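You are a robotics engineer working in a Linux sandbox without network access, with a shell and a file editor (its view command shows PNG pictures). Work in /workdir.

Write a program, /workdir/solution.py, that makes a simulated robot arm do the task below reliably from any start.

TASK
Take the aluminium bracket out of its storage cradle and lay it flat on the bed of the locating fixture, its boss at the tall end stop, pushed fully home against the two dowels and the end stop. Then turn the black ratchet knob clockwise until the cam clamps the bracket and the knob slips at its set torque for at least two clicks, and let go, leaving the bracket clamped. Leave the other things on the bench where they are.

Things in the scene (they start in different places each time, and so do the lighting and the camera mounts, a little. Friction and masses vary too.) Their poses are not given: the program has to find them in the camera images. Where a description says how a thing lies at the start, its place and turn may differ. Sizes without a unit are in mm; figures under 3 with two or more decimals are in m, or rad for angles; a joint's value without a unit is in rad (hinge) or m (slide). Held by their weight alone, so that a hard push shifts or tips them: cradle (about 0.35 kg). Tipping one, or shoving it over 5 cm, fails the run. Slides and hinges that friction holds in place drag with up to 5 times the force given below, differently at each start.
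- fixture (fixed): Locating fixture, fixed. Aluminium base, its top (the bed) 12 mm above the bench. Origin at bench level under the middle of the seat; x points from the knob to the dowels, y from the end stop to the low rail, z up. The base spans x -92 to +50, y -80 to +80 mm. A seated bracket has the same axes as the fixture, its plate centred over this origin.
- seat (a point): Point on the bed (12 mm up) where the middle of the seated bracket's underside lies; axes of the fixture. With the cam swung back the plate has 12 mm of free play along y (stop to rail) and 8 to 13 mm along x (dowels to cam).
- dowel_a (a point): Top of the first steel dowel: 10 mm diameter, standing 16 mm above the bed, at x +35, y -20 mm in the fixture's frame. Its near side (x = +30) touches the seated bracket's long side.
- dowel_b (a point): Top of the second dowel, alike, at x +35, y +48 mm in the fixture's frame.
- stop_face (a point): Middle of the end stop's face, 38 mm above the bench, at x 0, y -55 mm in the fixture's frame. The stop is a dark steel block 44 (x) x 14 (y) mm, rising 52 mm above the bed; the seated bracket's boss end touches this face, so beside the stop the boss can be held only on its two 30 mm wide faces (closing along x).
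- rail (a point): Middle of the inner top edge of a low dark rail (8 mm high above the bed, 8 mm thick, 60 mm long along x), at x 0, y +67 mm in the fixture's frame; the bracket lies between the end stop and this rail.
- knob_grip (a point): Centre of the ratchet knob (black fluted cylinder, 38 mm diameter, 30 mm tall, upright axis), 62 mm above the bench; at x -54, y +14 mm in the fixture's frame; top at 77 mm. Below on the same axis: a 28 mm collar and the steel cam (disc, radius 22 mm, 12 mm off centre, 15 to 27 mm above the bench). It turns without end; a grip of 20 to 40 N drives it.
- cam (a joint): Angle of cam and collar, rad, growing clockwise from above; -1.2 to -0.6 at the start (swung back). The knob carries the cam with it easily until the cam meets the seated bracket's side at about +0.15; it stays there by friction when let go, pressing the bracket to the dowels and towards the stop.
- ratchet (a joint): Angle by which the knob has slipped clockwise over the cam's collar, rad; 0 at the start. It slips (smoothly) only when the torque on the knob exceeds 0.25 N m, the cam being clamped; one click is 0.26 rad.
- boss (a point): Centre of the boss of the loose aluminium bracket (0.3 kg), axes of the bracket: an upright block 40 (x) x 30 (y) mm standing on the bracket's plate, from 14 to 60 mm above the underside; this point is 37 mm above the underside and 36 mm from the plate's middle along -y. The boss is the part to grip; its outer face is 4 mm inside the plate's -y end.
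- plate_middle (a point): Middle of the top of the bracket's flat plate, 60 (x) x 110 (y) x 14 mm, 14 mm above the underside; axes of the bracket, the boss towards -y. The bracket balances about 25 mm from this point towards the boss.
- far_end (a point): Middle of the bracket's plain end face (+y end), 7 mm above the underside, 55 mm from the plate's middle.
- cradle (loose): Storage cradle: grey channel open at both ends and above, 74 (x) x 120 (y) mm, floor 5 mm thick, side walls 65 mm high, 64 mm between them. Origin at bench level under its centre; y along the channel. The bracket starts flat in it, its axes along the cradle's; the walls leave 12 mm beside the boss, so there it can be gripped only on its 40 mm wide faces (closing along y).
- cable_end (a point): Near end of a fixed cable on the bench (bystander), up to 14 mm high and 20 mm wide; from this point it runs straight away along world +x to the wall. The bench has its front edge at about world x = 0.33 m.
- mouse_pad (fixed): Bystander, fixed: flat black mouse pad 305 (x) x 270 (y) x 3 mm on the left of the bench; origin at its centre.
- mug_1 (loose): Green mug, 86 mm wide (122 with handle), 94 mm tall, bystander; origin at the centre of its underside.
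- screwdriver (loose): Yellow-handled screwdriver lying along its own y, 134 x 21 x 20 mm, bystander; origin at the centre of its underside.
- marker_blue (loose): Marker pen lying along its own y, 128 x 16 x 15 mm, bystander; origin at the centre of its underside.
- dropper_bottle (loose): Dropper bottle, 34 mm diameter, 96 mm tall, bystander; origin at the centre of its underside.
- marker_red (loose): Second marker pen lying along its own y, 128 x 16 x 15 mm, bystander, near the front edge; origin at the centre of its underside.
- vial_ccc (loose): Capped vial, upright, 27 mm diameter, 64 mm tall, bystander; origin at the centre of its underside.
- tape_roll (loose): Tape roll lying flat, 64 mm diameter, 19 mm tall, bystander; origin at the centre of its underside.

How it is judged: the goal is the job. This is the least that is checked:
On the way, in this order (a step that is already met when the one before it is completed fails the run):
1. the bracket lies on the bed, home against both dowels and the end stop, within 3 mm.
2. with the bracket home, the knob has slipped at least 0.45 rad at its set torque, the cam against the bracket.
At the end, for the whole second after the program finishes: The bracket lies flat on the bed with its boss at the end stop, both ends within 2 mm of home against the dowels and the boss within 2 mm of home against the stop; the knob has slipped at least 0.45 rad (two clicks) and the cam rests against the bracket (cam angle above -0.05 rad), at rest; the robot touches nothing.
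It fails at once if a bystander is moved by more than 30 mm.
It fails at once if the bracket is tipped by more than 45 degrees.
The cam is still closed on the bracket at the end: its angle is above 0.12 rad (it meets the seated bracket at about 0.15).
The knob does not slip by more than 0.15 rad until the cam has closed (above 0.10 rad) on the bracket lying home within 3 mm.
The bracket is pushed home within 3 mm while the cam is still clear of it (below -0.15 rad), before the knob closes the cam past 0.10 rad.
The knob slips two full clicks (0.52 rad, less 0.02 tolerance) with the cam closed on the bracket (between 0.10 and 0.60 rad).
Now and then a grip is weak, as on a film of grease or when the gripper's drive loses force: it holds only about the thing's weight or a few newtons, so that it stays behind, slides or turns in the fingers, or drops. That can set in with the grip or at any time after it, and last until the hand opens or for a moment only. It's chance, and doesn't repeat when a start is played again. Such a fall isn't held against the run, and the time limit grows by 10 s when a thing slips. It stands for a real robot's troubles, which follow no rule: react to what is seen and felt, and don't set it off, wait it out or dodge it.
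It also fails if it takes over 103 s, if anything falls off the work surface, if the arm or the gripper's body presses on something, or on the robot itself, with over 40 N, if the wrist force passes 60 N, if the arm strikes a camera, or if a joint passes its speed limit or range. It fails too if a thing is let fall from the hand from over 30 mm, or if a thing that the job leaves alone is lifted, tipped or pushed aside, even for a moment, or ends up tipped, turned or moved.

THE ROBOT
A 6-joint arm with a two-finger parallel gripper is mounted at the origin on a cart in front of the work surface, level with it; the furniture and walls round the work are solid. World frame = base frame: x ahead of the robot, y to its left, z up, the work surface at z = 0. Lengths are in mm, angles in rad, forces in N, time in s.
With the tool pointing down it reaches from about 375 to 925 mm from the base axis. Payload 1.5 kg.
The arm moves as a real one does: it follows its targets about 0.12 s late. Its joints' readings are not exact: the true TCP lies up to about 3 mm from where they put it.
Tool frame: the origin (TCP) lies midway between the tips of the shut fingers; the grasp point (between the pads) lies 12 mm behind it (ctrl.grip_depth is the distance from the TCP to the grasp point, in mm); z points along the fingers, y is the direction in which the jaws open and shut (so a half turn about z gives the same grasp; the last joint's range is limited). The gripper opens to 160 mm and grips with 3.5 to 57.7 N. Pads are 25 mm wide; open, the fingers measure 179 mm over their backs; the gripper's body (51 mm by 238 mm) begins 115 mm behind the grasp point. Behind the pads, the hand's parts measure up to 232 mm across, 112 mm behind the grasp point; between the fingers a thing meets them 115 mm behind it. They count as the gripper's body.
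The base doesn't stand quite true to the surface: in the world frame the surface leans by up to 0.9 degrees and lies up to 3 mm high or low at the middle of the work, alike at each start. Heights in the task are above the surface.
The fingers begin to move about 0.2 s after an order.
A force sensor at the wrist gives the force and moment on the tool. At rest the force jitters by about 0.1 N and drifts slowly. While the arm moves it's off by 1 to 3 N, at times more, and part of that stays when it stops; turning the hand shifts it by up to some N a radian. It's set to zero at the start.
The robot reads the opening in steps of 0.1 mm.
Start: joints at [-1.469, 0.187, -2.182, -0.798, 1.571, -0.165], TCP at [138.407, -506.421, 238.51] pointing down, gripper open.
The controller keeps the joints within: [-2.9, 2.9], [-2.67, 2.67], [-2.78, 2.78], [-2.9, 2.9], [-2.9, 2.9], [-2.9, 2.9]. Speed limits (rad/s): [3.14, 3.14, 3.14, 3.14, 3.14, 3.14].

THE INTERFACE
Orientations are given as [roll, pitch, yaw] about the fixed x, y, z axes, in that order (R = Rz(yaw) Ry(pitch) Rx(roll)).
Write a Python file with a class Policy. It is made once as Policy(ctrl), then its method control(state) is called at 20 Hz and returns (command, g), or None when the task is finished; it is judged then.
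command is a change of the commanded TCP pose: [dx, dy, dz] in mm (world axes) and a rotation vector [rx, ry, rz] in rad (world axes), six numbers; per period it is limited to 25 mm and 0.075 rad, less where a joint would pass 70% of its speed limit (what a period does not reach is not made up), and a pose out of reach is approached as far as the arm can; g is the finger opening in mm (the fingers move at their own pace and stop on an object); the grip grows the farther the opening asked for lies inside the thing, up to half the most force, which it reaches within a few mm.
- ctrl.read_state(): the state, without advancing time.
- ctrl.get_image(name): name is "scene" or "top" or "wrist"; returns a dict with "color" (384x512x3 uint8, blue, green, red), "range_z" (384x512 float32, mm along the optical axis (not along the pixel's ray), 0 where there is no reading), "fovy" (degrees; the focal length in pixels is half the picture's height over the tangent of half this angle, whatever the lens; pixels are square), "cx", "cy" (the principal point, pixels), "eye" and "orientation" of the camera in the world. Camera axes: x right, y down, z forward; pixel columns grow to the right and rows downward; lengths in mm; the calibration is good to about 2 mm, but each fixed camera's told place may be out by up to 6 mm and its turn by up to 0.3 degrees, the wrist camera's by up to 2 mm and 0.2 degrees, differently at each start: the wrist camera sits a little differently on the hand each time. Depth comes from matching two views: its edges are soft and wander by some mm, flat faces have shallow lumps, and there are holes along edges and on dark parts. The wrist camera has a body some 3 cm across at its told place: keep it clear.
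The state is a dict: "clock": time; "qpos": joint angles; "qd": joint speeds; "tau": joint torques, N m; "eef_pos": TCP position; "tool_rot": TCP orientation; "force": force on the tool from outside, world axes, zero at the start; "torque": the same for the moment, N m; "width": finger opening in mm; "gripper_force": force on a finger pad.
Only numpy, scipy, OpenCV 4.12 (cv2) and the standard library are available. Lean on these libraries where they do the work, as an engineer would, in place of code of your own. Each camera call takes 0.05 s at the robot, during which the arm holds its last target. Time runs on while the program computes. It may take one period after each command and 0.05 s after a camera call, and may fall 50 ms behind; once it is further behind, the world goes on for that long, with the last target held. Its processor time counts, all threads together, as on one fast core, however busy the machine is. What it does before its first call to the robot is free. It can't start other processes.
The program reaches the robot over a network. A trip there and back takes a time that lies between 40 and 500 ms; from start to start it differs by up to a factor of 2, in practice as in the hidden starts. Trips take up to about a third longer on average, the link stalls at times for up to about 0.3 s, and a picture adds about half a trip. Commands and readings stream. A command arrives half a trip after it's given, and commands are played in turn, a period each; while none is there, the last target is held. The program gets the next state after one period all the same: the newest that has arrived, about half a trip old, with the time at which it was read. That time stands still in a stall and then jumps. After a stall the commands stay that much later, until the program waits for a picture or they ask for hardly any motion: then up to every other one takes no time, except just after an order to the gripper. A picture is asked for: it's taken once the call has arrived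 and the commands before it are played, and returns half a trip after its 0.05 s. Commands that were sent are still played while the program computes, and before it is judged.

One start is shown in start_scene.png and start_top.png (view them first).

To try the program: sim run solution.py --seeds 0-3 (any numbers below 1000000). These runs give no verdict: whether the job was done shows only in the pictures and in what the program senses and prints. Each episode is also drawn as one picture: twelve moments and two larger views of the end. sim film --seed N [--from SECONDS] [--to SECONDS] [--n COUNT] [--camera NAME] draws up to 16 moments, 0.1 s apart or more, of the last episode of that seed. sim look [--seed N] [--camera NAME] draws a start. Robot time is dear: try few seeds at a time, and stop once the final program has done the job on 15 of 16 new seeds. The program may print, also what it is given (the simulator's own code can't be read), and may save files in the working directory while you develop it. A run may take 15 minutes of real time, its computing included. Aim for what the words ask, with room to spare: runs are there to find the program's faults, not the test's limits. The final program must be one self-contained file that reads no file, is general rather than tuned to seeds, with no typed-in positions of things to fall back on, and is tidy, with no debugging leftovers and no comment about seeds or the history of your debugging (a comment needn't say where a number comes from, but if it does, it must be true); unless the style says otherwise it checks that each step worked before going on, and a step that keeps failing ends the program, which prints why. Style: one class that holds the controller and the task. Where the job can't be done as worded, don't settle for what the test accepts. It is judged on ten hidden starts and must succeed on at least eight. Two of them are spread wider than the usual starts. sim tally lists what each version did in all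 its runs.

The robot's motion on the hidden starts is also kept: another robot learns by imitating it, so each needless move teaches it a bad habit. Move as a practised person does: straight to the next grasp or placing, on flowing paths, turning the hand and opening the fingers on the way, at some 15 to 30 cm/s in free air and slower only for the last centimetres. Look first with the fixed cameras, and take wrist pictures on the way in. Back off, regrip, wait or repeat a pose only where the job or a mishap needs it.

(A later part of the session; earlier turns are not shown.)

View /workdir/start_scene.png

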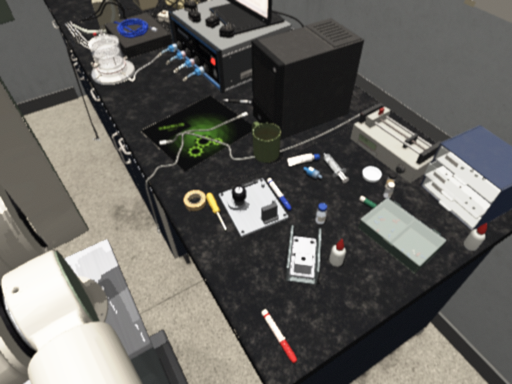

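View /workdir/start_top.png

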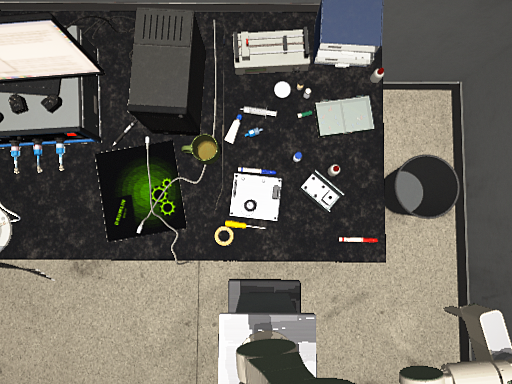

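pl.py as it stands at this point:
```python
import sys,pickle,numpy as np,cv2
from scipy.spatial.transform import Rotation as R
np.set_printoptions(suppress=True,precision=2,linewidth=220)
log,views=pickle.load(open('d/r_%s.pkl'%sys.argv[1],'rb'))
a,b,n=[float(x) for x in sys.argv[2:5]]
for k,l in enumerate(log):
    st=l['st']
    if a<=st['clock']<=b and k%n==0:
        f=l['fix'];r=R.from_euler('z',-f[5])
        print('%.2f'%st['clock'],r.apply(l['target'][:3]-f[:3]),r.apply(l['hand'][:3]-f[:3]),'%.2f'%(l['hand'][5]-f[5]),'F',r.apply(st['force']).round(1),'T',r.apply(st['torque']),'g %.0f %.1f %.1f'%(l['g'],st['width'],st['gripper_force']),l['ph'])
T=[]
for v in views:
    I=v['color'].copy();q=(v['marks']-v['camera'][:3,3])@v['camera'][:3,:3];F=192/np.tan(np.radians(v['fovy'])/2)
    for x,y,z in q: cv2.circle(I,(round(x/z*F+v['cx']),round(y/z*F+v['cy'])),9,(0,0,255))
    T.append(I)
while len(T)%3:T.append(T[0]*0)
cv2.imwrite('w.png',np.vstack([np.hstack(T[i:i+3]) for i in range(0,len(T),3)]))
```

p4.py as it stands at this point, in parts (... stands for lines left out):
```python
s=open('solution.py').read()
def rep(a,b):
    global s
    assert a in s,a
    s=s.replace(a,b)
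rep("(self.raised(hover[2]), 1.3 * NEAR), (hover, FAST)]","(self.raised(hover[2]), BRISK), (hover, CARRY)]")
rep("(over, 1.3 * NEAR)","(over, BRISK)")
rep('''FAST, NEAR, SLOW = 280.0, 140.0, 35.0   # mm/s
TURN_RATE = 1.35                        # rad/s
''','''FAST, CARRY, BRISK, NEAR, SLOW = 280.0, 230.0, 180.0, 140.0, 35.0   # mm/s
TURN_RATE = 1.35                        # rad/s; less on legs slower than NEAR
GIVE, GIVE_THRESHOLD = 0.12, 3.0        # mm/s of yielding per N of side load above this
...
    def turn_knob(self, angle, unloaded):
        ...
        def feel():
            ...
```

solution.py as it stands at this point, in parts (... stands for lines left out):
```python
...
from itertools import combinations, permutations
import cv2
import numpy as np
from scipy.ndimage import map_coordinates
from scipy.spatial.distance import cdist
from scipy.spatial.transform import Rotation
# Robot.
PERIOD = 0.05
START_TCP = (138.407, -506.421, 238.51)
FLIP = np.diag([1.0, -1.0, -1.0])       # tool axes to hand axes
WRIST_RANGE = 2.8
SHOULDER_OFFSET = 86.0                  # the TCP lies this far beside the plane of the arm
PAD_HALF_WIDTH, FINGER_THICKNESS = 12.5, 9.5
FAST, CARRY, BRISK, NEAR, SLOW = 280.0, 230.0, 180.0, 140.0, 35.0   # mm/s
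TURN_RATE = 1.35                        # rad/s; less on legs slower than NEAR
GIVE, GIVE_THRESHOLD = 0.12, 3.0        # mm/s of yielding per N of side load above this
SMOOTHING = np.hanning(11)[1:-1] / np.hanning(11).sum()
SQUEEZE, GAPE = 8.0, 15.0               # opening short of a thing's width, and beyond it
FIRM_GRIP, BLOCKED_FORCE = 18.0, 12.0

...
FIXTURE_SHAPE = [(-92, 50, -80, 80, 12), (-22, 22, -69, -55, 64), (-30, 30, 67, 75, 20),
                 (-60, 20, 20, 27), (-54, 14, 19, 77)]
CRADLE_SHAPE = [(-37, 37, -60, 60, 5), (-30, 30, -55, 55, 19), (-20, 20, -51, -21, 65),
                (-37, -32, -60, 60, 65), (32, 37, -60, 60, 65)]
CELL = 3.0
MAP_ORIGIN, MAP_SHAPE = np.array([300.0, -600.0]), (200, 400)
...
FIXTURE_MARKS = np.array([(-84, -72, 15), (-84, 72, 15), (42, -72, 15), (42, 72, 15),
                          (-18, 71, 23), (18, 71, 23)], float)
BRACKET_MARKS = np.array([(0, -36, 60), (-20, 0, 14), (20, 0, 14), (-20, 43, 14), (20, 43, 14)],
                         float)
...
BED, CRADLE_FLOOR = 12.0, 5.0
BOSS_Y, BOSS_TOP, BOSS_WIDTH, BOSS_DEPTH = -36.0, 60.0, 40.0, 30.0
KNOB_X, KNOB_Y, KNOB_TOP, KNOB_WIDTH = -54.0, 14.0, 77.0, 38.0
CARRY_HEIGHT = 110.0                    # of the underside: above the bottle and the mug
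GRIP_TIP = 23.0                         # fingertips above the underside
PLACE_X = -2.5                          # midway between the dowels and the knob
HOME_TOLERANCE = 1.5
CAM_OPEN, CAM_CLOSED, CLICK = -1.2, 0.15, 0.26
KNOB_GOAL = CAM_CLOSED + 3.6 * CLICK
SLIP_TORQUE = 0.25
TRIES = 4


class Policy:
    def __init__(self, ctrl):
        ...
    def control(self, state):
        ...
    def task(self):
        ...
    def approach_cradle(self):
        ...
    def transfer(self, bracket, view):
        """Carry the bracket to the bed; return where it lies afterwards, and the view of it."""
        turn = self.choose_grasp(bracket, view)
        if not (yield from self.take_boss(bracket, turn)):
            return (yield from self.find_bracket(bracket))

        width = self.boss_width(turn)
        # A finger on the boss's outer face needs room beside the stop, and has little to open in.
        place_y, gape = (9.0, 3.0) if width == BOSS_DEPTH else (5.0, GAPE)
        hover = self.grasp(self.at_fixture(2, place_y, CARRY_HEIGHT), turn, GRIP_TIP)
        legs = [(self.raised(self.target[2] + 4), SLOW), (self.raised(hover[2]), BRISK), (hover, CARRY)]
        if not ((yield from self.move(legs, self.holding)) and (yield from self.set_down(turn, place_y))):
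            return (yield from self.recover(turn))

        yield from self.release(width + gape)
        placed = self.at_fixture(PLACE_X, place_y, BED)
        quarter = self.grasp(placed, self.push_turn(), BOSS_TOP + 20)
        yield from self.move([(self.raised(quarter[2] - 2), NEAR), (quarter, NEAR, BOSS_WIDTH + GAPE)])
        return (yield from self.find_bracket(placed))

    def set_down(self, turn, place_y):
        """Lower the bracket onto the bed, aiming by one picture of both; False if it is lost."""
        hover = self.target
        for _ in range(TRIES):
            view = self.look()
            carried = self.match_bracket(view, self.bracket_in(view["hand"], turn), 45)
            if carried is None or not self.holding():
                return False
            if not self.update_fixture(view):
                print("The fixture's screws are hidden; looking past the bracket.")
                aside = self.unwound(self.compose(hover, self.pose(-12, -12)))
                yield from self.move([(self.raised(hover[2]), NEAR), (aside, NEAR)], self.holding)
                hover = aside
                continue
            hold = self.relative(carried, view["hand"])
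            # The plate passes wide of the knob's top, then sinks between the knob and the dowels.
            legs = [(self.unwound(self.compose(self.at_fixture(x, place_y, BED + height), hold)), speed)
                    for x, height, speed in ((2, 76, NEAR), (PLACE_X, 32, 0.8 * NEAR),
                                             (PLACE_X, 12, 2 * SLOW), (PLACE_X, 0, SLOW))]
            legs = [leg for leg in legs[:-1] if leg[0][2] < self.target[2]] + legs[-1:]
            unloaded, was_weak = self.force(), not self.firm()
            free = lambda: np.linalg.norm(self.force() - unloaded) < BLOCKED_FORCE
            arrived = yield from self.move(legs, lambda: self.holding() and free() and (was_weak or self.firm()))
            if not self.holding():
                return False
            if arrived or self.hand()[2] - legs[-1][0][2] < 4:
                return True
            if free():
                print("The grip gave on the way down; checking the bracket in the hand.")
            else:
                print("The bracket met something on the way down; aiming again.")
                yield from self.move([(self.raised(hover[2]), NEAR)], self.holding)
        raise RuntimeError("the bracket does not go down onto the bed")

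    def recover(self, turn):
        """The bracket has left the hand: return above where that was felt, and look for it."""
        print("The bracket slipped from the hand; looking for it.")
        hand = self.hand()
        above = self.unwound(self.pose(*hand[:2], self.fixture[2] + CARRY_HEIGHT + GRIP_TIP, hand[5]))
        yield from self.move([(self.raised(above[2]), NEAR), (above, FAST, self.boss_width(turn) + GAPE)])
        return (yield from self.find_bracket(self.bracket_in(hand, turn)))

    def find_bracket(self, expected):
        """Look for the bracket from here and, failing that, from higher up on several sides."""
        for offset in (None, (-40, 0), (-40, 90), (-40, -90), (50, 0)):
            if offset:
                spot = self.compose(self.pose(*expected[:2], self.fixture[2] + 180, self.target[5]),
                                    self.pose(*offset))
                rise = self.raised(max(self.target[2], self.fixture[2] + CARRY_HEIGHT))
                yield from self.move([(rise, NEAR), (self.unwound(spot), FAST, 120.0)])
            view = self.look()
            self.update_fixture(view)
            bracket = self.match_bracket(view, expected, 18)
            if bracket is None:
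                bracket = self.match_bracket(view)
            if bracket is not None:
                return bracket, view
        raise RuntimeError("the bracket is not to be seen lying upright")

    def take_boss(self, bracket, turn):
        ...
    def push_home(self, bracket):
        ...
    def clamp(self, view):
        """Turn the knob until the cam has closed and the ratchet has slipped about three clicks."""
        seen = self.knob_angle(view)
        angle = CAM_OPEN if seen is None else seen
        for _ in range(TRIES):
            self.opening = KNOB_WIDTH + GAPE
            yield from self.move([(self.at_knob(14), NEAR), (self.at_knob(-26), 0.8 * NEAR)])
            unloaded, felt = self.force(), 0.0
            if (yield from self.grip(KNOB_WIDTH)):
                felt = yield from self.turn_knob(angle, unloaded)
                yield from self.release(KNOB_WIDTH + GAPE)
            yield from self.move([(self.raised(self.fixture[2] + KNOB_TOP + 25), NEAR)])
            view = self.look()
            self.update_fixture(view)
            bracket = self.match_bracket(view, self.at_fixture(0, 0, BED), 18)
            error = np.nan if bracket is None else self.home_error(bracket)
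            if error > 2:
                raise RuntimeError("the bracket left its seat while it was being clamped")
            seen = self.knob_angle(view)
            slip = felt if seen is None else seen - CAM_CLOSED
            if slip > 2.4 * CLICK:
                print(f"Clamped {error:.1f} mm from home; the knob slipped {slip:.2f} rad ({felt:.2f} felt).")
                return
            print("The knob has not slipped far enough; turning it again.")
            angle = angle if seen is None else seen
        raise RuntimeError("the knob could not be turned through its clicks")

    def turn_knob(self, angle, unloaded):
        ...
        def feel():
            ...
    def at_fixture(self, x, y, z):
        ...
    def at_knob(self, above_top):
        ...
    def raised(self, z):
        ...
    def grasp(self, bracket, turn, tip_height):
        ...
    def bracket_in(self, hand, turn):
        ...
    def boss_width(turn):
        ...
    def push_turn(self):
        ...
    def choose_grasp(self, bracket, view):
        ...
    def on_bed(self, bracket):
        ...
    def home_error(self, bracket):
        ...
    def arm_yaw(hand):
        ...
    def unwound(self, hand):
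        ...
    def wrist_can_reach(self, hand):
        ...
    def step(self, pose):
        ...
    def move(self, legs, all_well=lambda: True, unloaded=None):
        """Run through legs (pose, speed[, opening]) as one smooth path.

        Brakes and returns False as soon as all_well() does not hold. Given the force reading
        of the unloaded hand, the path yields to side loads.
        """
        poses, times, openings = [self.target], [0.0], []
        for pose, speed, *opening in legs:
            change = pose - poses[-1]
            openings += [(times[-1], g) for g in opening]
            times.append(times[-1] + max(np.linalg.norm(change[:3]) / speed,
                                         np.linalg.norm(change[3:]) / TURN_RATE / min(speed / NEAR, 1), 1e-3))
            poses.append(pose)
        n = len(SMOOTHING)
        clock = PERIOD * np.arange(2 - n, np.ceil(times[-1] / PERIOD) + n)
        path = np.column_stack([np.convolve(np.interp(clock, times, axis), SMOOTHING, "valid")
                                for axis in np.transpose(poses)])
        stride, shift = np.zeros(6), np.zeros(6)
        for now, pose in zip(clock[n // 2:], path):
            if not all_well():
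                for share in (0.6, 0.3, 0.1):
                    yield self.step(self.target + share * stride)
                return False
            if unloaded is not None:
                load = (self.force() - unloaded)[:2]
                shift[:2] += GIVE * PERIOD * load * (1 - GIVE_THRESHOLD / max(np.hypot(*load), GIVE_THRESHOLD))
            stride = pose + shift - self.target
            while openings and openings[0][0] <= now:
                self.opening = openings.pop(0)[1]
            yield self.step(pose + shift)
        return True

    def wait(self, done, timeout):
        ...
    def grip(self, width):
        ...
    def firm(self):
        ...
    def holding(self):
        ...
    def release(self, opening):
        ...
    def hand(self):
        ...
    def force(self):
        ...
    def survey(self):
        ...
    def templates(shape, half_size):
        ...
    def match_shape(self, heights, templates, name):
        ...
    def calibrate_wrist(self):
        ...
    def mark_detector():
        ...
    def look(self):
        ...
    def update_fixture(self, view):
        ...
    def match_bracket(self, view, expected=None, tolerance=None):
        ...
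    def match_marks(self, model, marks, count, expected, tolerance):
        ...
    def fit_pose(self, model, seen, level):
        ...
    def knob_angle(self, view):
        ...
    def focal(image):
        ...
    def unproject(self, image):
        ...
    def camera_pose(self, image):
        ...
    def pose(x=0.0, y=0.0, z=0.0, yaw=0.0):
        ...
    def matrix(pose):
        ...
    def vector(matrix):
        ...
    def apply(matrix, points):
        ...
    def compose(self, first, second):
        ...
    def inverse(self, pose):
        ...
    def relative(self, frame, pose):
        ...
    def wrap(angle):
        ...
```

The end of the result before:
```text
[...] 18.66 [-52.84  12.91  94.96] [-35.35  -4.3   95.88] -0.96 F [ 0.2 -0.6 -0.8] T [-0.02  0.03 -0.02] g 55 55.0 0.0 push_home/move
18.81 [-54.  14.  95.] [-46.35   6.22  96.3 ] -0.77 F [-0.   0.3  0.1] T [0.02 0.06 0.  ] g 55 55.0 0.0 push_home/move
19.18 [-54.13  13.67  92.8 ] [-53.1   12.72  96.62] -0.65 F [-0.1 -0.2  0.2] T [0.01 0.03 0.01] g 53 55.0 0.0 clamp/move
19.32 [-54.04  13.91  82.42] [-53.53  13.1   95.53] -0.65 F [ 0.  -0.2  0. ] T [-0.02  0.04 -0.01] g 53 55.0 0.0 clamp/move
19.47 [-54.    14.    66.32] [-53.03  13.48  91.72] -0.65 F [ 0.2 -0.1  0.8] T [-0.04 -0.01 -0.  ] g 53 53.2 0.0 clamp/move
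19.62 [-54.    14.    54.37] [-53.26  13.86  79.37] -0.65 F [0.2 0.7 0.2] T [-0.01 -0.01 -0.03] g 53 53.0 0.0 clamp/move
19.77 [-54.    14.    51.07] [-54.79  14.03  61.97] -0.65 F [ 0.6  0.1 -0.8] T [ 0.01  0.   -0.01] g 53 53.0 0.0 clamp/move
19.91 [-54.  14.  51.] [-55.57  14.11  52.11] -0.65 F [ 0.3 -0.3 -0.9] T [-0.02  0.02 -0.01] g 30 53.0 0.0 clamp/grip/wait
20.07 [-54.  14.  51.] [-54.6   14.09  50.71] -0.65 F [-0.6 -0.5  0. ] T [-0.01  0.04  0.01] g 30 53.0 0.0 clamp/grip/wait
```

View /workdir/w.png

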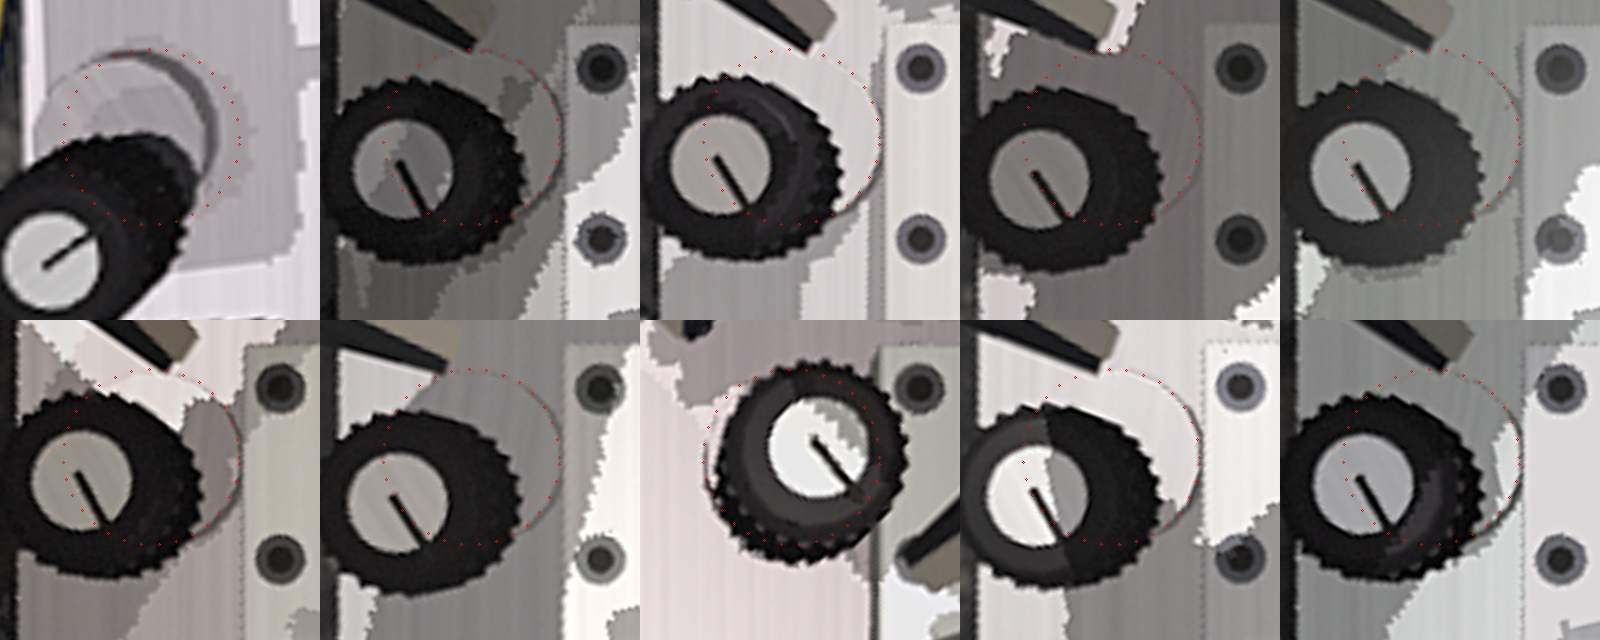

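```bash
cd /workdir; sim film --seed 0 --from 7.1 --to 8.0 --n 8 --camera wrist; python3 pl.py 579_-294 20 23 3 | cut -c1-160
```

View /workdir/pics/part_1_0.png

```text
picture: /workdir/pics/part_1_0.png
20.07 [-54.  14.  51.] [-54.6   14.09  50.71] -0.65 F [-0.6 -0.5  0. ] T [-0.01  0.04  0.01] g 30 53.0 0.0 clamp/grip/wait
20.22 [-54.  14.  51.] [-54.15  14.05  50.95] -0.65 F [ 0.  -0.1 -0. ] T [-0.    0.03  0.01] g 30 50.7 0.0 clamp/grip/wait
20.38 [-54.  14.  51.] [-54.17  13.74  51.01] -0.65 F [-2.9 -0.4  3.6] T [-0.05  0.7  -0.04] g 30 37.5 28.8 clamp/turn_knob/turn_knob/move
20.52 [-54.  14.  51.] [-54.19  13.75  51.02] -0.65 F [-2.2 -0.7  2.6] T [-0.07  0.52 -0.03] g 30 37.5 28.8 clamp/turn_knob/turn_knob/move
20.68 [-54.  14.  51.] [-54.18  13.74  51.02] -0.67 F [-2.8 -1.1  2.4] T [-0.06  0.68  0.1 ] g 30 37.5 28.8 clamp/turn_knob/turn_knob/move
20.82 [-54.  14.  51.] [-54.18  13.73  51.02] -0.77 F [-3.  -1.3  1.8] T [-0.07  0.69  0.08] g 30 37.5 28.8 clamp/turn_knob/turn_knob/move
20.97 [-54.  14.  51.] [-54.18  13.72  51.02] -0.95 F [-2.9 -0.7  3.2] T [-0.06  0.73  0.09] g 30 37.5 28.8 clamp/turn_knob/turn_knob/move
21.12 [-54.  14.  51.] [-54.2   13.71  51.02] -1.16 F [-2.3 -0.8  3.5] T [-0.08  0.73  0.08] g 30 37.5 28.8 clamp/turn_knob/turn_knob/move
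21.27 [-54.  14.  51.] [-54.21  13.71  51.01] -1.33 F [-2.7 -0.5  3.9] T [-0.07  0.78  0.08] g 30 37.5 28.8 clamp/turn_knob/turn_knob/move
21.43 [-54.01  14.    51.  ] [-54.37  13.75  50.98] -1.46 F [-4.6 -0.6  5.4] T [-0.02  1.24  0.52] g 30 37.5 28.9 clamp/turn_knob/turn_knob/move
21.57 [-54.07  13.98  51.  ] [-54.71  12.37  50.91] -1.58 F [-6.7 -2.7  6.1] T [-0.69  1.62  0.92] g 30 37.4 28.9 clamp/turn_knob/turn_knob/move
21.73 [-54.15  13.93  51.  ] [-54.97  11.76  50.89] -1.70 F [-8.6 -4.3  8. ] T [-0.92  2.24  1.  ] g 30 37.4 28.8 clamp/turn_knob/turn_knob/move
21.88 [-54.27  13.88  51.  ] [-55.2   11.82  50.86] -1.82 F [-10.6  -3.5   9.8] T [-0.79  2.79  1.  ] g 30 37.4 28.8 clamp/turn_knob/turn_knob/move
22.02 [-54.42  13.83  51.  ] [-55.43  11.92  50.85] -1.95 F [-11.9  -3.9  11.6] T [-0.73  3.08  0.98] g 30 37.4 28.8 clamp/turn_knob/turn_knob/move
22.16 [-54.58  13.79  51.  ] [-55.64  12.03  50.83] -2.05 F [-12.1  -3.1  11.9] T [-0.64  3.21  1.03] g 30 37.4 28.8 clamp/turn_knob/turn_knob/move
22.32 [-54.75  13.75  51.  ] [-55.87  12.19  50.83] -2.18 F [-12.8  -2.9  12.8] T [-0.58  3.3   1.01] g 30 37.4 28.8 clamp/turn_knob/turn_knob/move
22.47 [-54.92  13.72  51.  ] [-56.05  12.34  50.82] -2.29 F [-12.8  -2.8  12.9] T [-0.51  3.3   1.01] g 30 37.4 28.8 clamp/turn_knob/turn_knob/move
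22.62 [-54.92  13.72  51.  ] [-56.15  12.43  50.83] -2.34 F [-12.   -2.8  12.3] T [-0.45  3.1   1.  ] g 53 37.4 28.8 clamp/release/wait
22.77 [-54.92  13.72  51.  ] [-56.17  12.44  50.84] -2.35 F [-11.3  -2.7  11.5] T [-0.47  2.94  1.01] g 53 37.4 28.8 clamp/release/wait
22.92 [-54.92  13.72  51.75] [-54.06  14.29  51.73] -2.36 F [0.4 0.  0.4] T [ 0.01 -0.03 -0.02] g 53 46.8 0.0 clamp/move
```

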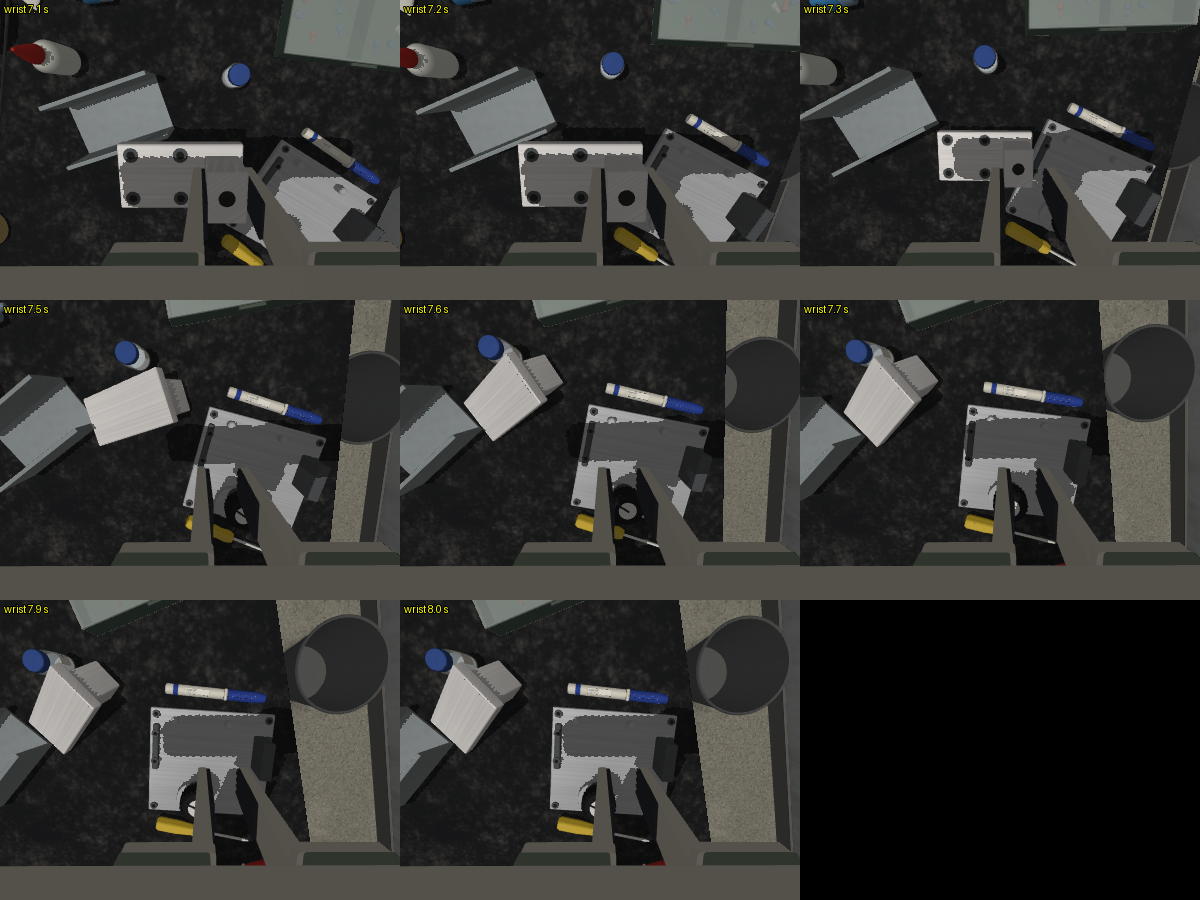

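```bash
cd /workdir; python3 - <<'E'
s=open('solution.py').read()
def rep(a,b):
    global s
    assert a in s,a
    s=s.replace(a,b)
rep("FAST, CARRY, BRISK, NEAR, SLOW = 280.0, 230.0, 180.0, 140.0, 35.0   # mm/s","FAST, BRISK, NEAR, SLOW = 280.0, 180.0, 140.0, 35.0     # mm/s")
rep("(hover, CARRY)","(hover, FAST)")
rep("3.6 * CLICK","3.8 * CLICK")
rep("has slipped about three clicks","has slipped three to four clicks")
rep('''            arrived = yield from self.move(legs, lambda: self.holding() and free() and (was_weak or self.firm()))
''','''            steady = lambda: self.holding() and (was_weak or self.firm())
            arrived = yield from self.move(legs, lambda: steady() and free())
''')
rep('''                shift[:2] += GIVE * PERIOD * load * (1 - GIVE_THRESHOLD / max(np.hypot(*load), GIVE_THRESHOLD))
''','''                excess = 1 - GIVE_THRESHOLD / max(np.hypot(*load), GIVE_THRESHOLD)
                shift[:2] += GIVE * PERIOD * excess * load
''')
rep('''        hand = self.hand()
        above = self.unwound(self.pose(*hand[:2], self.fixture[2] + CARRY_HEIGHT + GRIP_TIP, hand[5]))''','''        hand = self.hand()
        above = self.unwound(self.pose(*hand[:2], self.fixture[2] + CARRY_HEIGHT + GRIP_TIP, hand[5]))''')
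rep('''            if error > 2:
''','''            if bracket is None:
                print("The bracket's holes are hidden; it was last seen home.")
            elif error > 2:
''')
open('solution.py','w').write(s)
E
awk 'length>112' solution.py; sim run solution.py --seeds 100-115 | grep -v drawn; cat solution.py
```

```text
seed 100: ran (26.12 s, 0.33 s of it while the program computed)
  peaks (forces smoothed over 0.04 s; joint_speed as a share of its limit): {'wrist_N': 9.44, 'joint_speed': 0.43}
  printed:
    The bracket slipped from the hand; looking for it.
    Clamped 0.2 mm from home; the knob slipped 0.93 rad (0.98 felt).
seed 101: ran (22.18 s, 0.32 s of it while the program computed)
  peaks (forces smoothed over 0.04 s; joint_speed as a share of its limit): {'wrist_N': 7.12, 'joint_speed': 0.43}
  printed:
    Clamped 0.2 mm from home; the knob slipped 0.97 rad (0.99 felt).
seed 102: ran (27.22 s, 0.33 s of it while the program computed)
  peaks (forces smoothed over 0.04 s; joint_speed as a share of its limit): {'wrist_N': 5.44, 'joint_speed': 0.43}
  printed:
    The bracket slipped from the hand; looking for it.
    Clamped 0.4 mm from home; the knob slipped 0.86 rad (0.96 felt).
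seed 103: ran (25.52 s, 0.32 s of it while the program computed)
  peaks (forces smoothed over 0.04 s; joint_speed as a share of its limit): {'wrist_N': 6.65, 'joint_speed': 0.43}
  printed:
    The bracket slipped from the hand; looking for it.
    Clamped 0.3 mm from home; the knob slipped 0.90 rad (0.93 felt).
seed 104: ran (23.05 s, 0.32 s of it while the program computed)
  peaks (forces smoothed over 0.04 s; joint_speed as a share of its limit): {'wrist_N': 6.58, 'joint_speed': 0.43}
  printed:
    Clamped 0.2 mm from home; the knob slipped 0.90 rad (0.90 felt).
seed 105: ran (23.17 s, 0.32 s of it while the program computed)
  peaks (forces smoothed over 0.04 s; joint_speed as a share of its limit): {'wrist_N': 12.3, 'joint_speed': 0.43}
  printed:
    Clamped 0.4 mm from home; the knob slipped 1.00 rad (0.91 felt).
seed 106: ran (22.68 s, 0.32 s of it while the program computed)
  peaks (forces smoothed over 0.04 s; joint_speed as a share of its limit): {'wrist_N': 6.52, 'joint_speed': 0.43}
  printed:
    Clamped 0.3 mm from home; the knob slipped 0.93 rad (0.91 felt).
seed 107: ran (22.95 s, 0.32 s of it while the program computed)
  peaks (forces smoothed over 0.04 s; joint_speed as a share of its limit): {'wrist_N': 9.87, 'joint_speed': 0.43}
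  printed:
    Clamped 0.2 mm from home; the knob slipped 0.97 rad (0.94 felt).
seed 108: ran (23.19 s, 0.32 s of it while the program computed)
  peaks (forces smoothed over 0.04 s; joint_speed as a share of its limit): {'wrist_N': 6.8, 'joint_speed': 0.43}
  printed:
    Clamped 0.4 mm from home; the knob slipped 0.93 rad (0.94 felt).
seed 109: ran (22.7 s, 0.33 s of it while the program computed)
  peaks (forces smoothed over 0.04 s; joint_speed as a share of its limit): {'wrist_N': 8.52, 'joint_speed': 0.43}
  printed:
    Clamped 0.0 mm from home; the knob slipped 0.86 rad (0.93 felt).
seed 110: ran (21.87 s, 0.32 s of it while the program computed)
  peaks (forces smoothed over 0.04 s; joint_speed as a share of its limit): {'wrist_N': 6.86, 'joint_speed': 0.43}
  printed:
    Clamped 0.1 mm from home; the knob slipped 0.97 rad (0.97 felt).
seed 111: ran (27.04 s, 0.33 s of it while the program computed)
  peaks (forces smoothed over 0.04 s; joint_speed as a share of its limit): {'wrist_N': 8.92, 'joint_speed': 0.43}
  printed:
    The bracket slipped from the hand; looking for it.
    Clamped 0.2 mm from home; the knob slipped 0.90 rad (0.89 felt).
seed 112: ran (23.42 s, 0.33 s of it while the program computed)
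  peaks (forces smoothed over 0.04 s; joint_speed as a share of its limit): {'wrist_N': 10.19, 'joint_speed': 0.43}
  printed:
    Clamped 0.3 mm from home; the knob slipped 0.97 rad (0.94 felt).
seed 113: ran (24.03 s, 0.32 s of it while the program computed)
  peaks (forces smoothed over 0.04 s; joint_speed as a share of its limit): {'wrist_N': 6.63, 'joint_speed': 0.43}
  printed:
    Clamped 0.3 mm from home; the knob slipped 0.93 rad (0.92 felt).
seed 114: ran (23.32 s, 0.33 s of it while the program computed)
  peaks (forces smoothed over 0.04 s; joint_speed as a share of its limit): {'wrist_N': 8.67, 'joint_speed': 0.43}
  printed:
    Clamped 0.3 mm from home; the knob slipped 0.97 rad (0.86 felt).
seed 115: ran (23.24 s, 0.32 s of it while the program computed)
  peaks (forces smoothed over 0.04 s; joint_speed as a share of its limit): {'wrist_N': 11.61, 'joint_speed': 0.43}
  printed:
    Clamped 0.2 mm from home; the knob slipped 0.86 rad (0.88 felt).
16 run
"""Move the bracket from its cradle to the fixture, push it home and clamp it.

The boss is gripped along y in the cradle, and the bracket is set down on the bed towards the
rail, which leaves room for a finger between boss and stop. The hand then turns a quarter turn,
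grips the boss along x, pushes the bracket home, and turns the knob.

Poses are [x, y, z, roll, pitch, yaw] (mm, rad) in the bench frame, which is the world frame
tilted to match the bench. The hand's pose is that of the TCP with z pointing up the fingers.
"""
from itertools import combinations, permutations

import cv2
import numpy as np
from scipy.ndimage import map_coordinates
from scipy.spatial.distance import cdist
from scipy.spatial.transform import Rotation

# Robot.
PERIOD = 0.05
START_TCP = (138.407, -506.421, 238.51)
FLIP = np.diag([1.0, -1.0, -1.0])       # tool axes to hand axes
WRIST_RANGE = 2.8
SHOULDER_OFFSET = 86.0                  # the TCP lies this far beside the plane of the arm
PAD_HALF_WIDTH, FINGER_THICKNESS = 12.5, 9.5
FAST, BRISK, NEAR, SLOW = 280.0, 180.0, 140.0, 35.0     # mm/s
TURN_RATE = 1.35                        # rad/s; less on legs slower than NEAR
GIVE, GIVE_THRESHOLD = 0.12, 3.0        # mm/s of yielding per N of side load above this
SMOOTHING = np.hanning(11)[1:-1] / np.hanning(11).sum()
SQUEEZE, GAPE = 8.0, 15.0               # opening short of a thing's width, and beyond it
FIRM_GRIP, BLOCKED_FORCE = 18.0, 12.0

# Shapes for the top view: boxes (x0, x1, y0, y1, height) and discs (x, y, radius, height).
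FIXTURE_SHAPE = [(-92, 50, -80, 80, 12), (-22, 22, -69, -55, 64), (-30, 30, 67, 75, 20),
                 (-60, 20, 20, 27), (-54, 14, 19, 77)]
CRADLE_SHAPE = [(-37, 37, -60, 60, 5), (-30, 30, -55, 55, 19), (-20, 20, -51, -21, 65),
                (-37, -32, -60, 60, 65), (32, 37, -60, 60, 65)]
CELL = 3.0
MAP_ORIGIN, MAP_SHAPE = np.array([300.0, -600.0]), (200, 400)

# Dark round marks for the wrist camera: the fixture's screws and the bracket's holes.
FIXTURE_MARKS = np.array([(-84, -72, 15), (-84, 72, 15), (42, -72, 15), (42, 72, 15),
                          (-18, 71, 23), (18, 71, 23)], float)
BRACKET_MARKS = np.array([(0, -36, 60), (-20, 0, 14), (20, 0, 14), (-20, 43, 14), (20, 43, 14)],
                         float)

# Task geometry. The bracket's origin is the middle of its underside.
BED, CRADLE_FLOOR = 12.0, 5.0
BOSS_Y, BOSS_TOP, BOSS_WIDTH, BOSS_DEPTH = -36.0, 60.0, 40.0, 30.0
KNOB_X, KNOB_Y, KNOB_TOP, KNOB_WIDTH = -54.0, 14.0, 77.0, 38.0
CARRY_HEIGHT = 110.0                    # of the underside: above the bottle and the mug
GRIP_TIP = 23.0                         # fingertips above the underside
PLACE_X = -2.5                          # midway between the dowels and the knob
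HOME_TOLERANCE = 1.5
CAM_OPEN, CAM_CLOSED, CLICK = -1.2, 0.15, 0.26
KNOB_GOAL = CAM_CLOSED + 3.8 * CLICK
SLIP_TORQUE = 0.25
TRIES = 4


class Policy:
    def __init__(self, ctrl):
        self.ctrl = ctrl
        self.fixture_templates = self.templates(FIXTURE_SHAPE, 48)
        self.cradle_templates = self.templates(CRADLE_SHAPE, 30)
        self.detector = self.mark_detector()
        self.state = None
        self.opening = 160.0
        self.bench = np.eye(4)          # world to bench
        self.target = None              # commanded pose of the hand
        self.mount = None               # pose of the wrist camera on the hand, as told
        self.mount_error = np.zeros(3)
        self.fixture = self.cradle = None
        self.steps = self.task()

    def control(self, state):
        self.state = state
        try:
            return next(self.steps, None)
        except RuntimeError as reason:
            print("Stopped:", reason)
            return None

    # ------------------------------------------------------------------ task

    def task(self):
        self.survey()
        bracket, view = yield from self.approach_cradle()
        for _ in range(2 * TRIES):
            if not self.on_bed(bracket):
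                bracket, view = yield from self.transfer(bracket, view)
            elif self.home_error(bracket) > HOME_TOLERANCE:
                bracket, view = yield from self.push_home(bracket)
            else:
                yield from self.clamp(view)
                return
        raise RuntimeError("the bracket could not be brought home")

    def approach_cradle(self):
        """Sweep round the base until the wrist camera looks down between the cradle's walls."""
        expected = self.compose(self.cradle, self.pose(z=CRADLE_FLOOR))
        turn = 0.0 if self.wrist_can_reach(expected) else np.pi
        start = self.target
        goal = self.unwound(self.compose(self.grasp(expected, turn, 130), self.pose(x=-30)))
        bend = (start + goal) / 2
        bend[:2] *= (np.hypot(*start[:2]) + np.hypot(*goal[:2])) / 2 / np.hypot(*bend[:2])
        self.opening = self.boss_width(turn) + GAPE
        yield from self.move([((1 - s) ** 2 * start + 2 * s * (1 - s) * bend + s * s * goal, FAST)
                              for s in np.linspace(0.1, 1, 10)])
        return (yield from self.find_bracket(expected))

    def transfer(self, bracket, view):
        """Carry the bracket to the bed; return where it lies afterwards, and the view of it."""
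        turn = self.choose_grasp(bracket, view)
        if not (yield from self.take_boss(bracket, turn)):
            return (yield from self.find_bracket(bracket))

        width = self.boss_width(turn)
        # A finger on the boss's outer face needs room beside the stop, and has little to open in.
        place_y, gape = (9.0, 3.0) if width == BOSS_DEPTH else (5.0, GAPE)
        hover = self.grasp(self.at_fixture(2, place_y, CARRY_HEIGHT), turn, GRIP_TIP)
        legs = [(self.raised(self.target[2] + 4), SLOW), (self.raised(hover[2]), BRISK), (hover, FAST)]
        if not ((yield from self.move(legs, self.holding)) and (yield from self.set_down(turn, place_y))):
            return (yield from self.recover(turn))

        yield from self.release(width + gape)
        placed = self.at_fixture(PLACE_X, place_y, BED)
        quarter = self.grasp(placed, self.push_turn(), BOSS_TOP + 20)
        yield from self.move([(self.raised(quarter[2] - 2), NEAR), (quarter, NEAR, BOSS_WIDTH + GAPE)])
        return (yield from self.find_bracket(placed))

    def set_down(self, turn, place_y):
        """Lower the bracket onto the bed, aiming by one picture of both; False if it is lost."""
        hover = self.target
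        for _ in range(TRIES):
            view = self.look()
            carried = self.match_bracket(view, self.bracket_in(view["hand"], turn), 45)
            if carried is None or not self.holding():
                return False
            if not self.update_fixture(view):
                print("The fixture's screws are hidden; looking past the bracket.")
                aside = self.unwound(self.compose(hover, self.pose(-12, -12)))
                yield from self.move([(self.raised(hover[2]), NEAR), (aside, NEAR)], self.holding)
                hover = aside
                continue
            hold = self.relative(carried, view["hand"])
            # The plate passes wide of the knob's top, then sinks between the knob and the dowels.
            legs = [(self.unwound(self.compose(self.at_fixture(x, place_y, BED + height), hold)), speed)
                    for x, height, speed in ((2, 76, NEAR), (PLACE_X, 32, 0.8 * NEAR),
                                             (PLACE_X, 12, 2 * SLOW), (PLACE_X, 0, SLOW))]
            legs = [leg for leg in legs[:-1] if leg[0][2] < self.target[2]] + legs[-1:]
            unloaded, was_weak = self.force(), not self.firm()
            free = lambda: np.linalg.norm(self.force() - unloaded) < BLOCKED_FORCE
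            steady = lambda: self.holding() and (was_weak or self.firm())
            arrived = yield from self.move(legs, lambda: steady() and free())
            if not self.holding():
                return False
            if arrived or self.hand()[2] - legs[-1][0][2] < 4:
                return True
            if free():
                print("The grip gave on the way down; checking the bracket in the hand.")
            else:
                print("The bracket met something on the way down; aiming again.")
                yield from self.move([(self.raised(hover[2]), NEAR)], self.holding)
        raise RuntimeError("the bracket does not go down onto the bed")

    def recover(self, turn):
        """The bracket has left the hand: return above where that was felt, and look for it."""
        print("The bracket slipped from the hand; looking for it.")
        hand = self.hand()
        above = self.unwound(self.pose(*hand[:2], self.fixture[2] + CARRY_HEIGHT + GRIP_TIP, hand[5]))
        yield from self.move([(self.raised(above[2]), NEAR), (above, FAST, self.boss_width(turn) + GAPE)])
        return (yield from self.find_bracket(self.bracket_in(hand, turn)))

    def find_bracket(self, expected):
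        """Look for the bracket from here and, failing that, from higher up on several sides."""
        for offset in (None, (-40, 0), (-40, 90), (-40, -90), (50, 0)):
            if offset:
                spot = self.compose(self.pose(*expected[:2], self.fixture[2] + 180, self.target[5]),
                                    self.pose(*offset))
                rise = self.raised(max(self.target[2], self.fixture[2] + CARRY_HEIGHT))
                yield from self.move([(rise, NEAR), (self.unwound(spot), FAST, 120.0)])
            view = self.look()
            self.update_fixture(view)
            bracket = self.match_bracket(view, expected, 18)
            if bracket is None:
                bracket = self.match_bracket(view)
            if bracket is not None:
                return bracket, view
        raise RuntimeError("the bracket is not to be seen lying upright")

    def take_boss(self, bracket, turn):
        """Grip the boss low down; if that fails, rise clear of it again and return False."""
        width = self.boss_width(turn)
        above, grasp = (self.grasp(bracket, turn, height) for height in (BOSS_TOP + 16, GRIP_TIP))
        legs = [(above, NEAR), (grasp, 0.8 * NEAR)]
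        if np.hypot(*(above - self.target)[:2]) > 15 or abs(above[5] - self.target[5]) > 0.3:
            over = above.copy()
            over[2] = max(over[2], self.fixture[2] + CARRY_HEIGHT)
            legs.insert(0, (over, BRISK))
        self.opening = width + GAPE
        yield from self.move(legs)
        if (yield from self.grip(width)):
            return True
        yield from self.move([(above, NEAR)])
        return False

    def push_home(self, bracket):
< truncated lines 277-411 >
...lf, legs, all_well=lambda: True, unloaded=None):
        """Run through legs (pose, speed[, opening]) as one smooth path.

        Brakes and returns False as soon as all_well() does not hold. Given the force reading
        of the unloaded hand, the path yields to side loads.
        """
        poses, times, openings = [self.target], [0.0], []
        for pose, speed, *opening in legs:
            change = pose - poses[-1]
            openings += [(times[-1], g) for g in opening]
            times.append(times[-1] + max(np.linalg.norm(change[:3]) / speed,
                                         np.linalg.norm(change[3:]) / TURN_RATE / min(speed / NEAR, 1), 1e-3))
            poses.append(pose)
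        n = len(SMOOTHING)
        clock = PERIOD * np.arange(2 - n, np.ceil(times[-1] / PERIOD) + n)
        path = np.column_stack([np.convolve(np.interp(clock, times, axis), SMOOTHING, "valid")
                                for axis in np.transpose(poses)])
        stride, shift = np.zeros(6), np.zeros(6)
        for now, pose in zip(clock[n // 2:], path):
            if not all_well():
                for share in (0.6, 0.3, 0.1):
                    yield self.step(self.target + share * stride)
                return False
            if unloaded is not None:
                load = (self.force() - unloaded)[:2]
                excess = 1 - GIVE_THRESHOLD / max(np.hypot(*load), GIVE_THRESHOLD)
                shift[:2] += GIVE * PERIOD * excess * load
            stride = pose + shift - self.target
            while openings and openings[0][0] <= now:
                self.opening = openings.pop(0)[1]
            yield self.step(pose + shift)
        return True

    def wait(self, done, timeout):
        for _ in range(round(timeout / PERIOD)):
            if done():
                return True
            yield np.zeros(6), self.opening
        return done()

    def grip(self, width):
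        """Close on a thing of this width, afresh if the grip is weak; left open if it fails."""
        on_thing = lambda: abs(self.state["width"] - width) < 3
        for _ in range(2):
            self.opening = width - SQUEEZE
            if (yield from self.wait(lambda: on_thing() and self.firm(), 1.5)):
                return True
            weak = on_thing()
            print("The grip is weak." if weak else "The fingers did not close on the thing.")
            yield from self.release(width + GAPE)
            if not weak:
                break
        return False

    def firm(self):
        return self.state["gripper_force"] > FIRM_GRIP

    def holding(self):
        """False once the fingers have closed on nothing."""
        return self.state["width"] > self.opening + SQUEEZE / 2

    def release(self, opening):
        self.opening = opening
        loose = lambda: self.state["gripper_force"] < 1 or self.state["width"] > opening - 1
        yield from self.wait(lambda: False, 0.3)
        if not (yield from self.wait(loose, 2.0)):
            raise RuntimeError("the fingers do not open")

    def hand(self):
        tool = self.matrix(np.r_[self.state["eef_pos"], self.state["tool_rot"]])
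        tool[:3, :3] = tool[:3, :3] @ FLIP
        return self.vector(self.bench @ tool)

    def force(self):
        return self.bench[:3, :3] @ self.state["force"]

    # ------------------------------------------------------------------ top camera

    def survey(self):
        """Find the bench, the fixture and the cradle from above; calibrate the wrist camera."""
        self.calibrate_wrist()
        image = self.ctrl.get_image("top")
        points = self.apply(self.camera_pose(image), self.unproject(image))[image["range_z"] > 0]
        cells = np.round((points[:, :2] - MAP_ORIGIN) / CELL).astype(int)
        inside = np.all((cells >= 0) & (cells < MAP_SHAPE), axis=1)
        points, cells = points[inside], cells[inside]

        low = points[np.abs(points[:, 2]) < 25][::7]
        design, plane = np.c_[low[:, :2], np.ones(len(low))], np.array([0, 0, np.median(low[:, 2])])
        for tolerance in (10, 6, 4, 3):
            near = np.abs(design @ plane - low[:, 2]) < tolerance
            plane = np.linalg.lstsq(design[near], low[near, 2], rcond=None)[0]

        heights = np.full(MAP_SHAPE, -np.inf, np.float32)
        np.maximum.at(heights, tuple(cells.T), points[:, 2] - points[:, :2] @ plane[:2] - plane[2])
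        heights = np.where(np.isinf(heights), cv2.dilate(heights, np.ones((3, 3))), heights)
        heights = cv2.GaussianBlur(np.clip(heights, 0, 90), (0, 0), 1)
        fixture = self.match_shape(heights, self.fixture_templates, "fixture")
        cradle = self.match_shape(heights, self.cradle_templates, "cradle")

        start = self.matrix(np.r_[START_TCP, 0, 0, self.hand()[5]])
        self.bench[:3, :3] = Rotation.align_vectors([0, 0, 1], [-plane[0], -plane[1], 1])[0].as_matrix()
        self.bench[2, 3] = -self.bench[2, :2] @ (fixture[:2] + cradle[:2]) / 2
        self.target = self.vector(self.bench @ start)
        self.fixture, self.cradle = fixture, cradle

    @staticmethod
    def templates(shape, half_size):
        """Height maps of a shape at every yaw, thickened and blurred as the top camera sees it."""
        grow = 2.5
        axis = np.arange(-2 * half_size, 2 * half_size + 1) * CELL / 2
        u, v = np.meshgrid(axis, axis, indexing="ij")
        surround = cv2.getStructuringElement(cv2.MORPH_ELLIPSE, (15, 15))
        result = []
        for yaw in np.radians(np.arange(-180, 180, 6)):
            x, y = np.cos(yaw) * u + np.sin(yaw) * v, np.cos(yaw) * v - np.sin(yaw) * u
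            heights = np.zeros(x.shape, np.float32)
            for *part, height in shape:
                if len(part) == 4:
                    outside = np.max([part[0] - x, x - part[1], part[2] - y, y - part[3]], axis=0)
                else:
                    outside = np.hypot(x - part[0], y - part[1]) - part[2]
                heights[outside < grow] = height
            mask = cv2.dilate(np.sign(heights), surround)[::2, ::2].copy()
            result.append((yaw, cv2.GaussianBlur(heights, (0, 0), 3.3)[::2, ::2] * mask, mask))
        return result

    def match_shape(self, heights, templates, name):
        padded = np.pad(heights, len(templates[0][1]) // 2)
        squares, fits = padded ** 2, []
        for yaw, template, mask in templates:
            misfit = 1 + (cv2.matchTemplate(squares, mask, cv2.TM_CCORR)
                          - 2 * cv2.matchTemplate(padded, template, cv2.TM_CCORR)) / np.sum(template ** 2)
            least, _, (column, row), _ = cv2.minMaxLoc(misfit)
            fits.append((least, row, column, yaw))
        least, row, column, yaw = min(fits)
        if least > 0.25:
            raise RuntimeError(f"the {name} is not to be seen from above")
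        return self.pose(*(MAP_ORIGIN + CELL * np.array([row, column])), 0, yaw)

    # ------------------------------------------------------------------ wrist camera

    def calibrate_wrist(self):
        """With the arm at rest, measure the camera's mounting error on the open fingers."""
        image = self.ctrl.get_image("wrist")
        self.mount = np.linalg.solve(self.matrix(self.hand()), self.camera_pose(image))
        x, y, z = self.apply(self.mount, self.unproject(image))[image["range_z"] > 0].T
        errors = []
        for side in (-1, 1):
            behind_pad = side * y - self.state["width"] / 2
            pad = (z > 10) & (z < 60) & (np.abs(behind_pad) < 5) & (np.abs(x) < 7)
            edge = (z > 10) & (z < 60) & (np.abs(behind_pad - 5.5) < 2) & (np.abs(x - PAD_HALF_WIDTH) < 5)
            if pad.any() and edge.any():
                errors.append((np.median(x[edge]) - PAD_HALF_WIDTH, side * np.median(behind_pad[pad]), 0))
        if not errors:
            raise RuntimeError("the wrist camera does not see the fingers")
        self.mount_error = np.mean(errors, axis=0)

    @staticmethod
    def mark_detector():
        settings = cv2.SimpleBlobDetector_Params()
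        settings.minThreshold, settings.maxThreshold, settings.thresholdStep = 12, 190, 7
        settings.minArea, settings.maxArea, settings.minDistBetweenBlobs = 8, 700, 3
        settings.filterByCircularity, settings.minCircularity = True, 0.72
        settings.minInertiaRatio, settings.minConvexity = 0.4, 0.88
        return cv2.SimpleBlobDetector_create(settings)

    def look(self):
        """A wrist picture with the hand's pose, the points seen and the dark round marks."""
        view = self.ctrl.get_image("wrist")
        self.state = self.ctrl.read_state()
        hand = self.bench @ self.camera_pose(view) @ np.linalg.inv(self.mount)
        camera = hand @ self.matrix(self.pose(*-self.mount_error)) @ self.mount
        grey = cv2.cvtColor(view["color"], cv2.COLOR_BGR2GRAY)
        focal, marks = self.focal(view), []
        for blob in self.detector.detect(grey):
            (u, v), reach = blob.pt, int(blob.size / 2) + 3
            row, column = round(v), round(u)
            patch = np.s_[max(row - reach, 0):row + reach + 1, max(column - reach, 0):column + reach + 1]
            depths = view["range_z"][max(row - 3, 0):row + 4, max(column - 3, 0):column + 4]
            if np.count_nonzero(depths) > 3 and np.percentile(grey[patch], 85) > 1.25 * grey[row, column] + 25:
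                ray = np.array([(u - view["cx"]) / focal, (v - view["cy"]) / focal, 1])
                marks.append(ray * np.median(depths[depths > 0]))
        return dict(view, hand=self.vector(hand), camera=camera, grey=grey,
                    points=self.apply(camera, self.unproject(view)),
                    marks=self.apply(camera, np.reshape(marks, (-1, 3))))

    def update_fixture(self, view):
        fixture = self.match_marks(FIXTURE_MARKS, view["marks"], 2, self.fixture, 18)
        if fixture is not None:
            self.fixture = fixture
        return fixture is not None

    def match_bracket(self, view, expected=None, tolerance=None):
        return self.match_marks(BRACKET_MARKS, view["marks"], 3, expected, tolerance)

    def match_marks(self, model, marks, count, expected, tolerance):
        """The pose that puts most of the model's marks on those seen, or None.

        Each set of `count` marks with the right spacing proposes a pose: three fix any pose, two
        a level one. With no expected pose, the model's first mark must be among them, as it
        breaks the symmetry.
        """
        if expected is not None:
            marks = marks[cdist(marks, self.apply(self.matrix(expected), model)).min(axis=1) < 1.5 * tolerance]
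        model_gaps, gaps = cdist(model, model), cdist(marks, marks)
        choices = np.array(list(permutations(range(len(marks)), count)), int).reshape(-1, count)
        best, best_score = None, 0.0
        for chosen in map(list, combinations(range(len(model)), count)):
            if expected is None and chosen[0] != 0:
                break
            spacing = gaps[choices[:, :, None], choices[:, None, :]] - model_gaps[np.ix_(chosen, chosen)]
            for seen in choices[np.abs(spacing).max(axis=(1, 2), initial=0) < 2]:
                pose = self.fit_pose(model[chosen], marks[seen], count == 2)
                distances = cdist(self.apply(self.matrix(pose), model), marks)
                hit = distances.min(axis=1) < 2.5
                too_close = count == 2 and model_gaps[np.ix_(hit, hit)].max(initial=0) < 100
                if hit.sum() < count or too_close or np.hypot(*pose[3:5]) > 0.7:
                    continue
                pose = self.fit_pose(model[hit], marks[distances.argmin(axis=1)[hit]], count == 2)
                score = hit.sum() - distances.min(axis=1)[hit].mean() / 3
                if expected is not None:
                    offset = self.relative(expected, pose)
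                    if max(np.linalg.norm(offset[:3]), 80 * np.linalg.norm(offset[3:])) > tolerance:
                        continue
                if score > best_score:
                    best, best_score = pose, score
        return best

    def fit_pose(self, model, seen, level):
        """Least-squares pose of matched points; a tilt within the noise counts as none."""
        a, b = model - model.mean(axis=0), seen - seen.mean(axis=0)
        if not level:
            angles = Rotation.align_vectors(b, a)[0].as_euler("xyz")
        if level or np.hypot(*angles[:2]) < 0.025:
            angles = [0, 0, np.angle(np.vdot(a[:, 0] + 1j * a[:, 1], b[:, 0] + 1j * b[:, 1]))]
        return np.r_[seen.mean(axis=0) - Rotation.from_euler("xyz", angles).apply(model.mean(axis=0)), angles]

    def knob_angle(self, view):
        """The knob's clockwise angle (cam plus ratchet) from its pointer, or None if unclear."""
        angles = np.linspace(-np.pi, np.pi, 180, endpoint=False)
        angle, aside, along = np.meshgrid(angles, np.linspace(-1.5, 1.5, 13), np.linspace(1, 9, 16))
        lines = complex(KNOB_X, KNOB_Y) + (along + 1j * aside) * np.exp(-1j * angle)
        points = np.stack([lines.real, lines.imag, np.full(lines.shape, KNOB_TOP)], axis=-1)
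        x, y, z = self.apply(np.linalg.solve(view["camera"], self.matrix(self.fixture)), points).T
        pixels = [view["cy"] + self.focal(view) * y / z, view["cx"] + self.focal(view) * x / z]
        shade = map_coordinates(view["grey"].astype(float), pixels, order=1).mean(axis=0).min(axis=1)
        return angles[shade.argmin()] if shade.min() < 0.75 * np.percentile(shade, 20) else None

    # ------------------------------------------------------------------ frames

    @staticmethod
    def focal(image):
        return image["range_z"].shape[0] / 2 / np.tan(np.radians(image["fovy"]) / 2)

    def unproject(self, image):
        depth = image["range_z"]
        rows, columns = np.indices(depth.shape)
        scale = depth / self.focal(image)
        return np.dstack([(columns - image["cx"]) * scale, (rows - image["cy"]) * scale, depth])

    def camera_pose(self, image):
        return self.matrix(np.r_[image["eye"], image["orientation"]])

    @staticmethod
    def pose(x=0.0, y=0.0, z=0.0, yaw=0.0):
        return np.array([x, y, z, 0, 0, yaw], float)

    @staticmethod
    def matrix(pose):
        result = np.eye(4)
        result[:3, :3], result[:3, 3] = Rotation.from_euler("xyz", pose[3:]).as_matrix(), pose[:3]
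        return result

    @staticmethod
    def vector(matrix):
        return np.r_[matrix[:3, 3], Rotation.from_matrix(matrix[:3, :3]).as_euler("xyz")]

    @staticmethod
    def apply(matrix, points):
        return points @ matrix[:3, :3].T + matrix[:3, 3]

    def compose(self, first, second):
        return self.vector(self.matrix(first) @ self.matrix(second))

    def inverse(self, pose):
        return self.vector(np.linalg.inv(self.matrix(pose)))

    def relative(self, frame, pose):
        return self.compose(self.inverse(frame), pose)

    @staticmethod
    def wrap(angle):
        return (angle + np.pi) % (2 * np.pi) - np.pi
```

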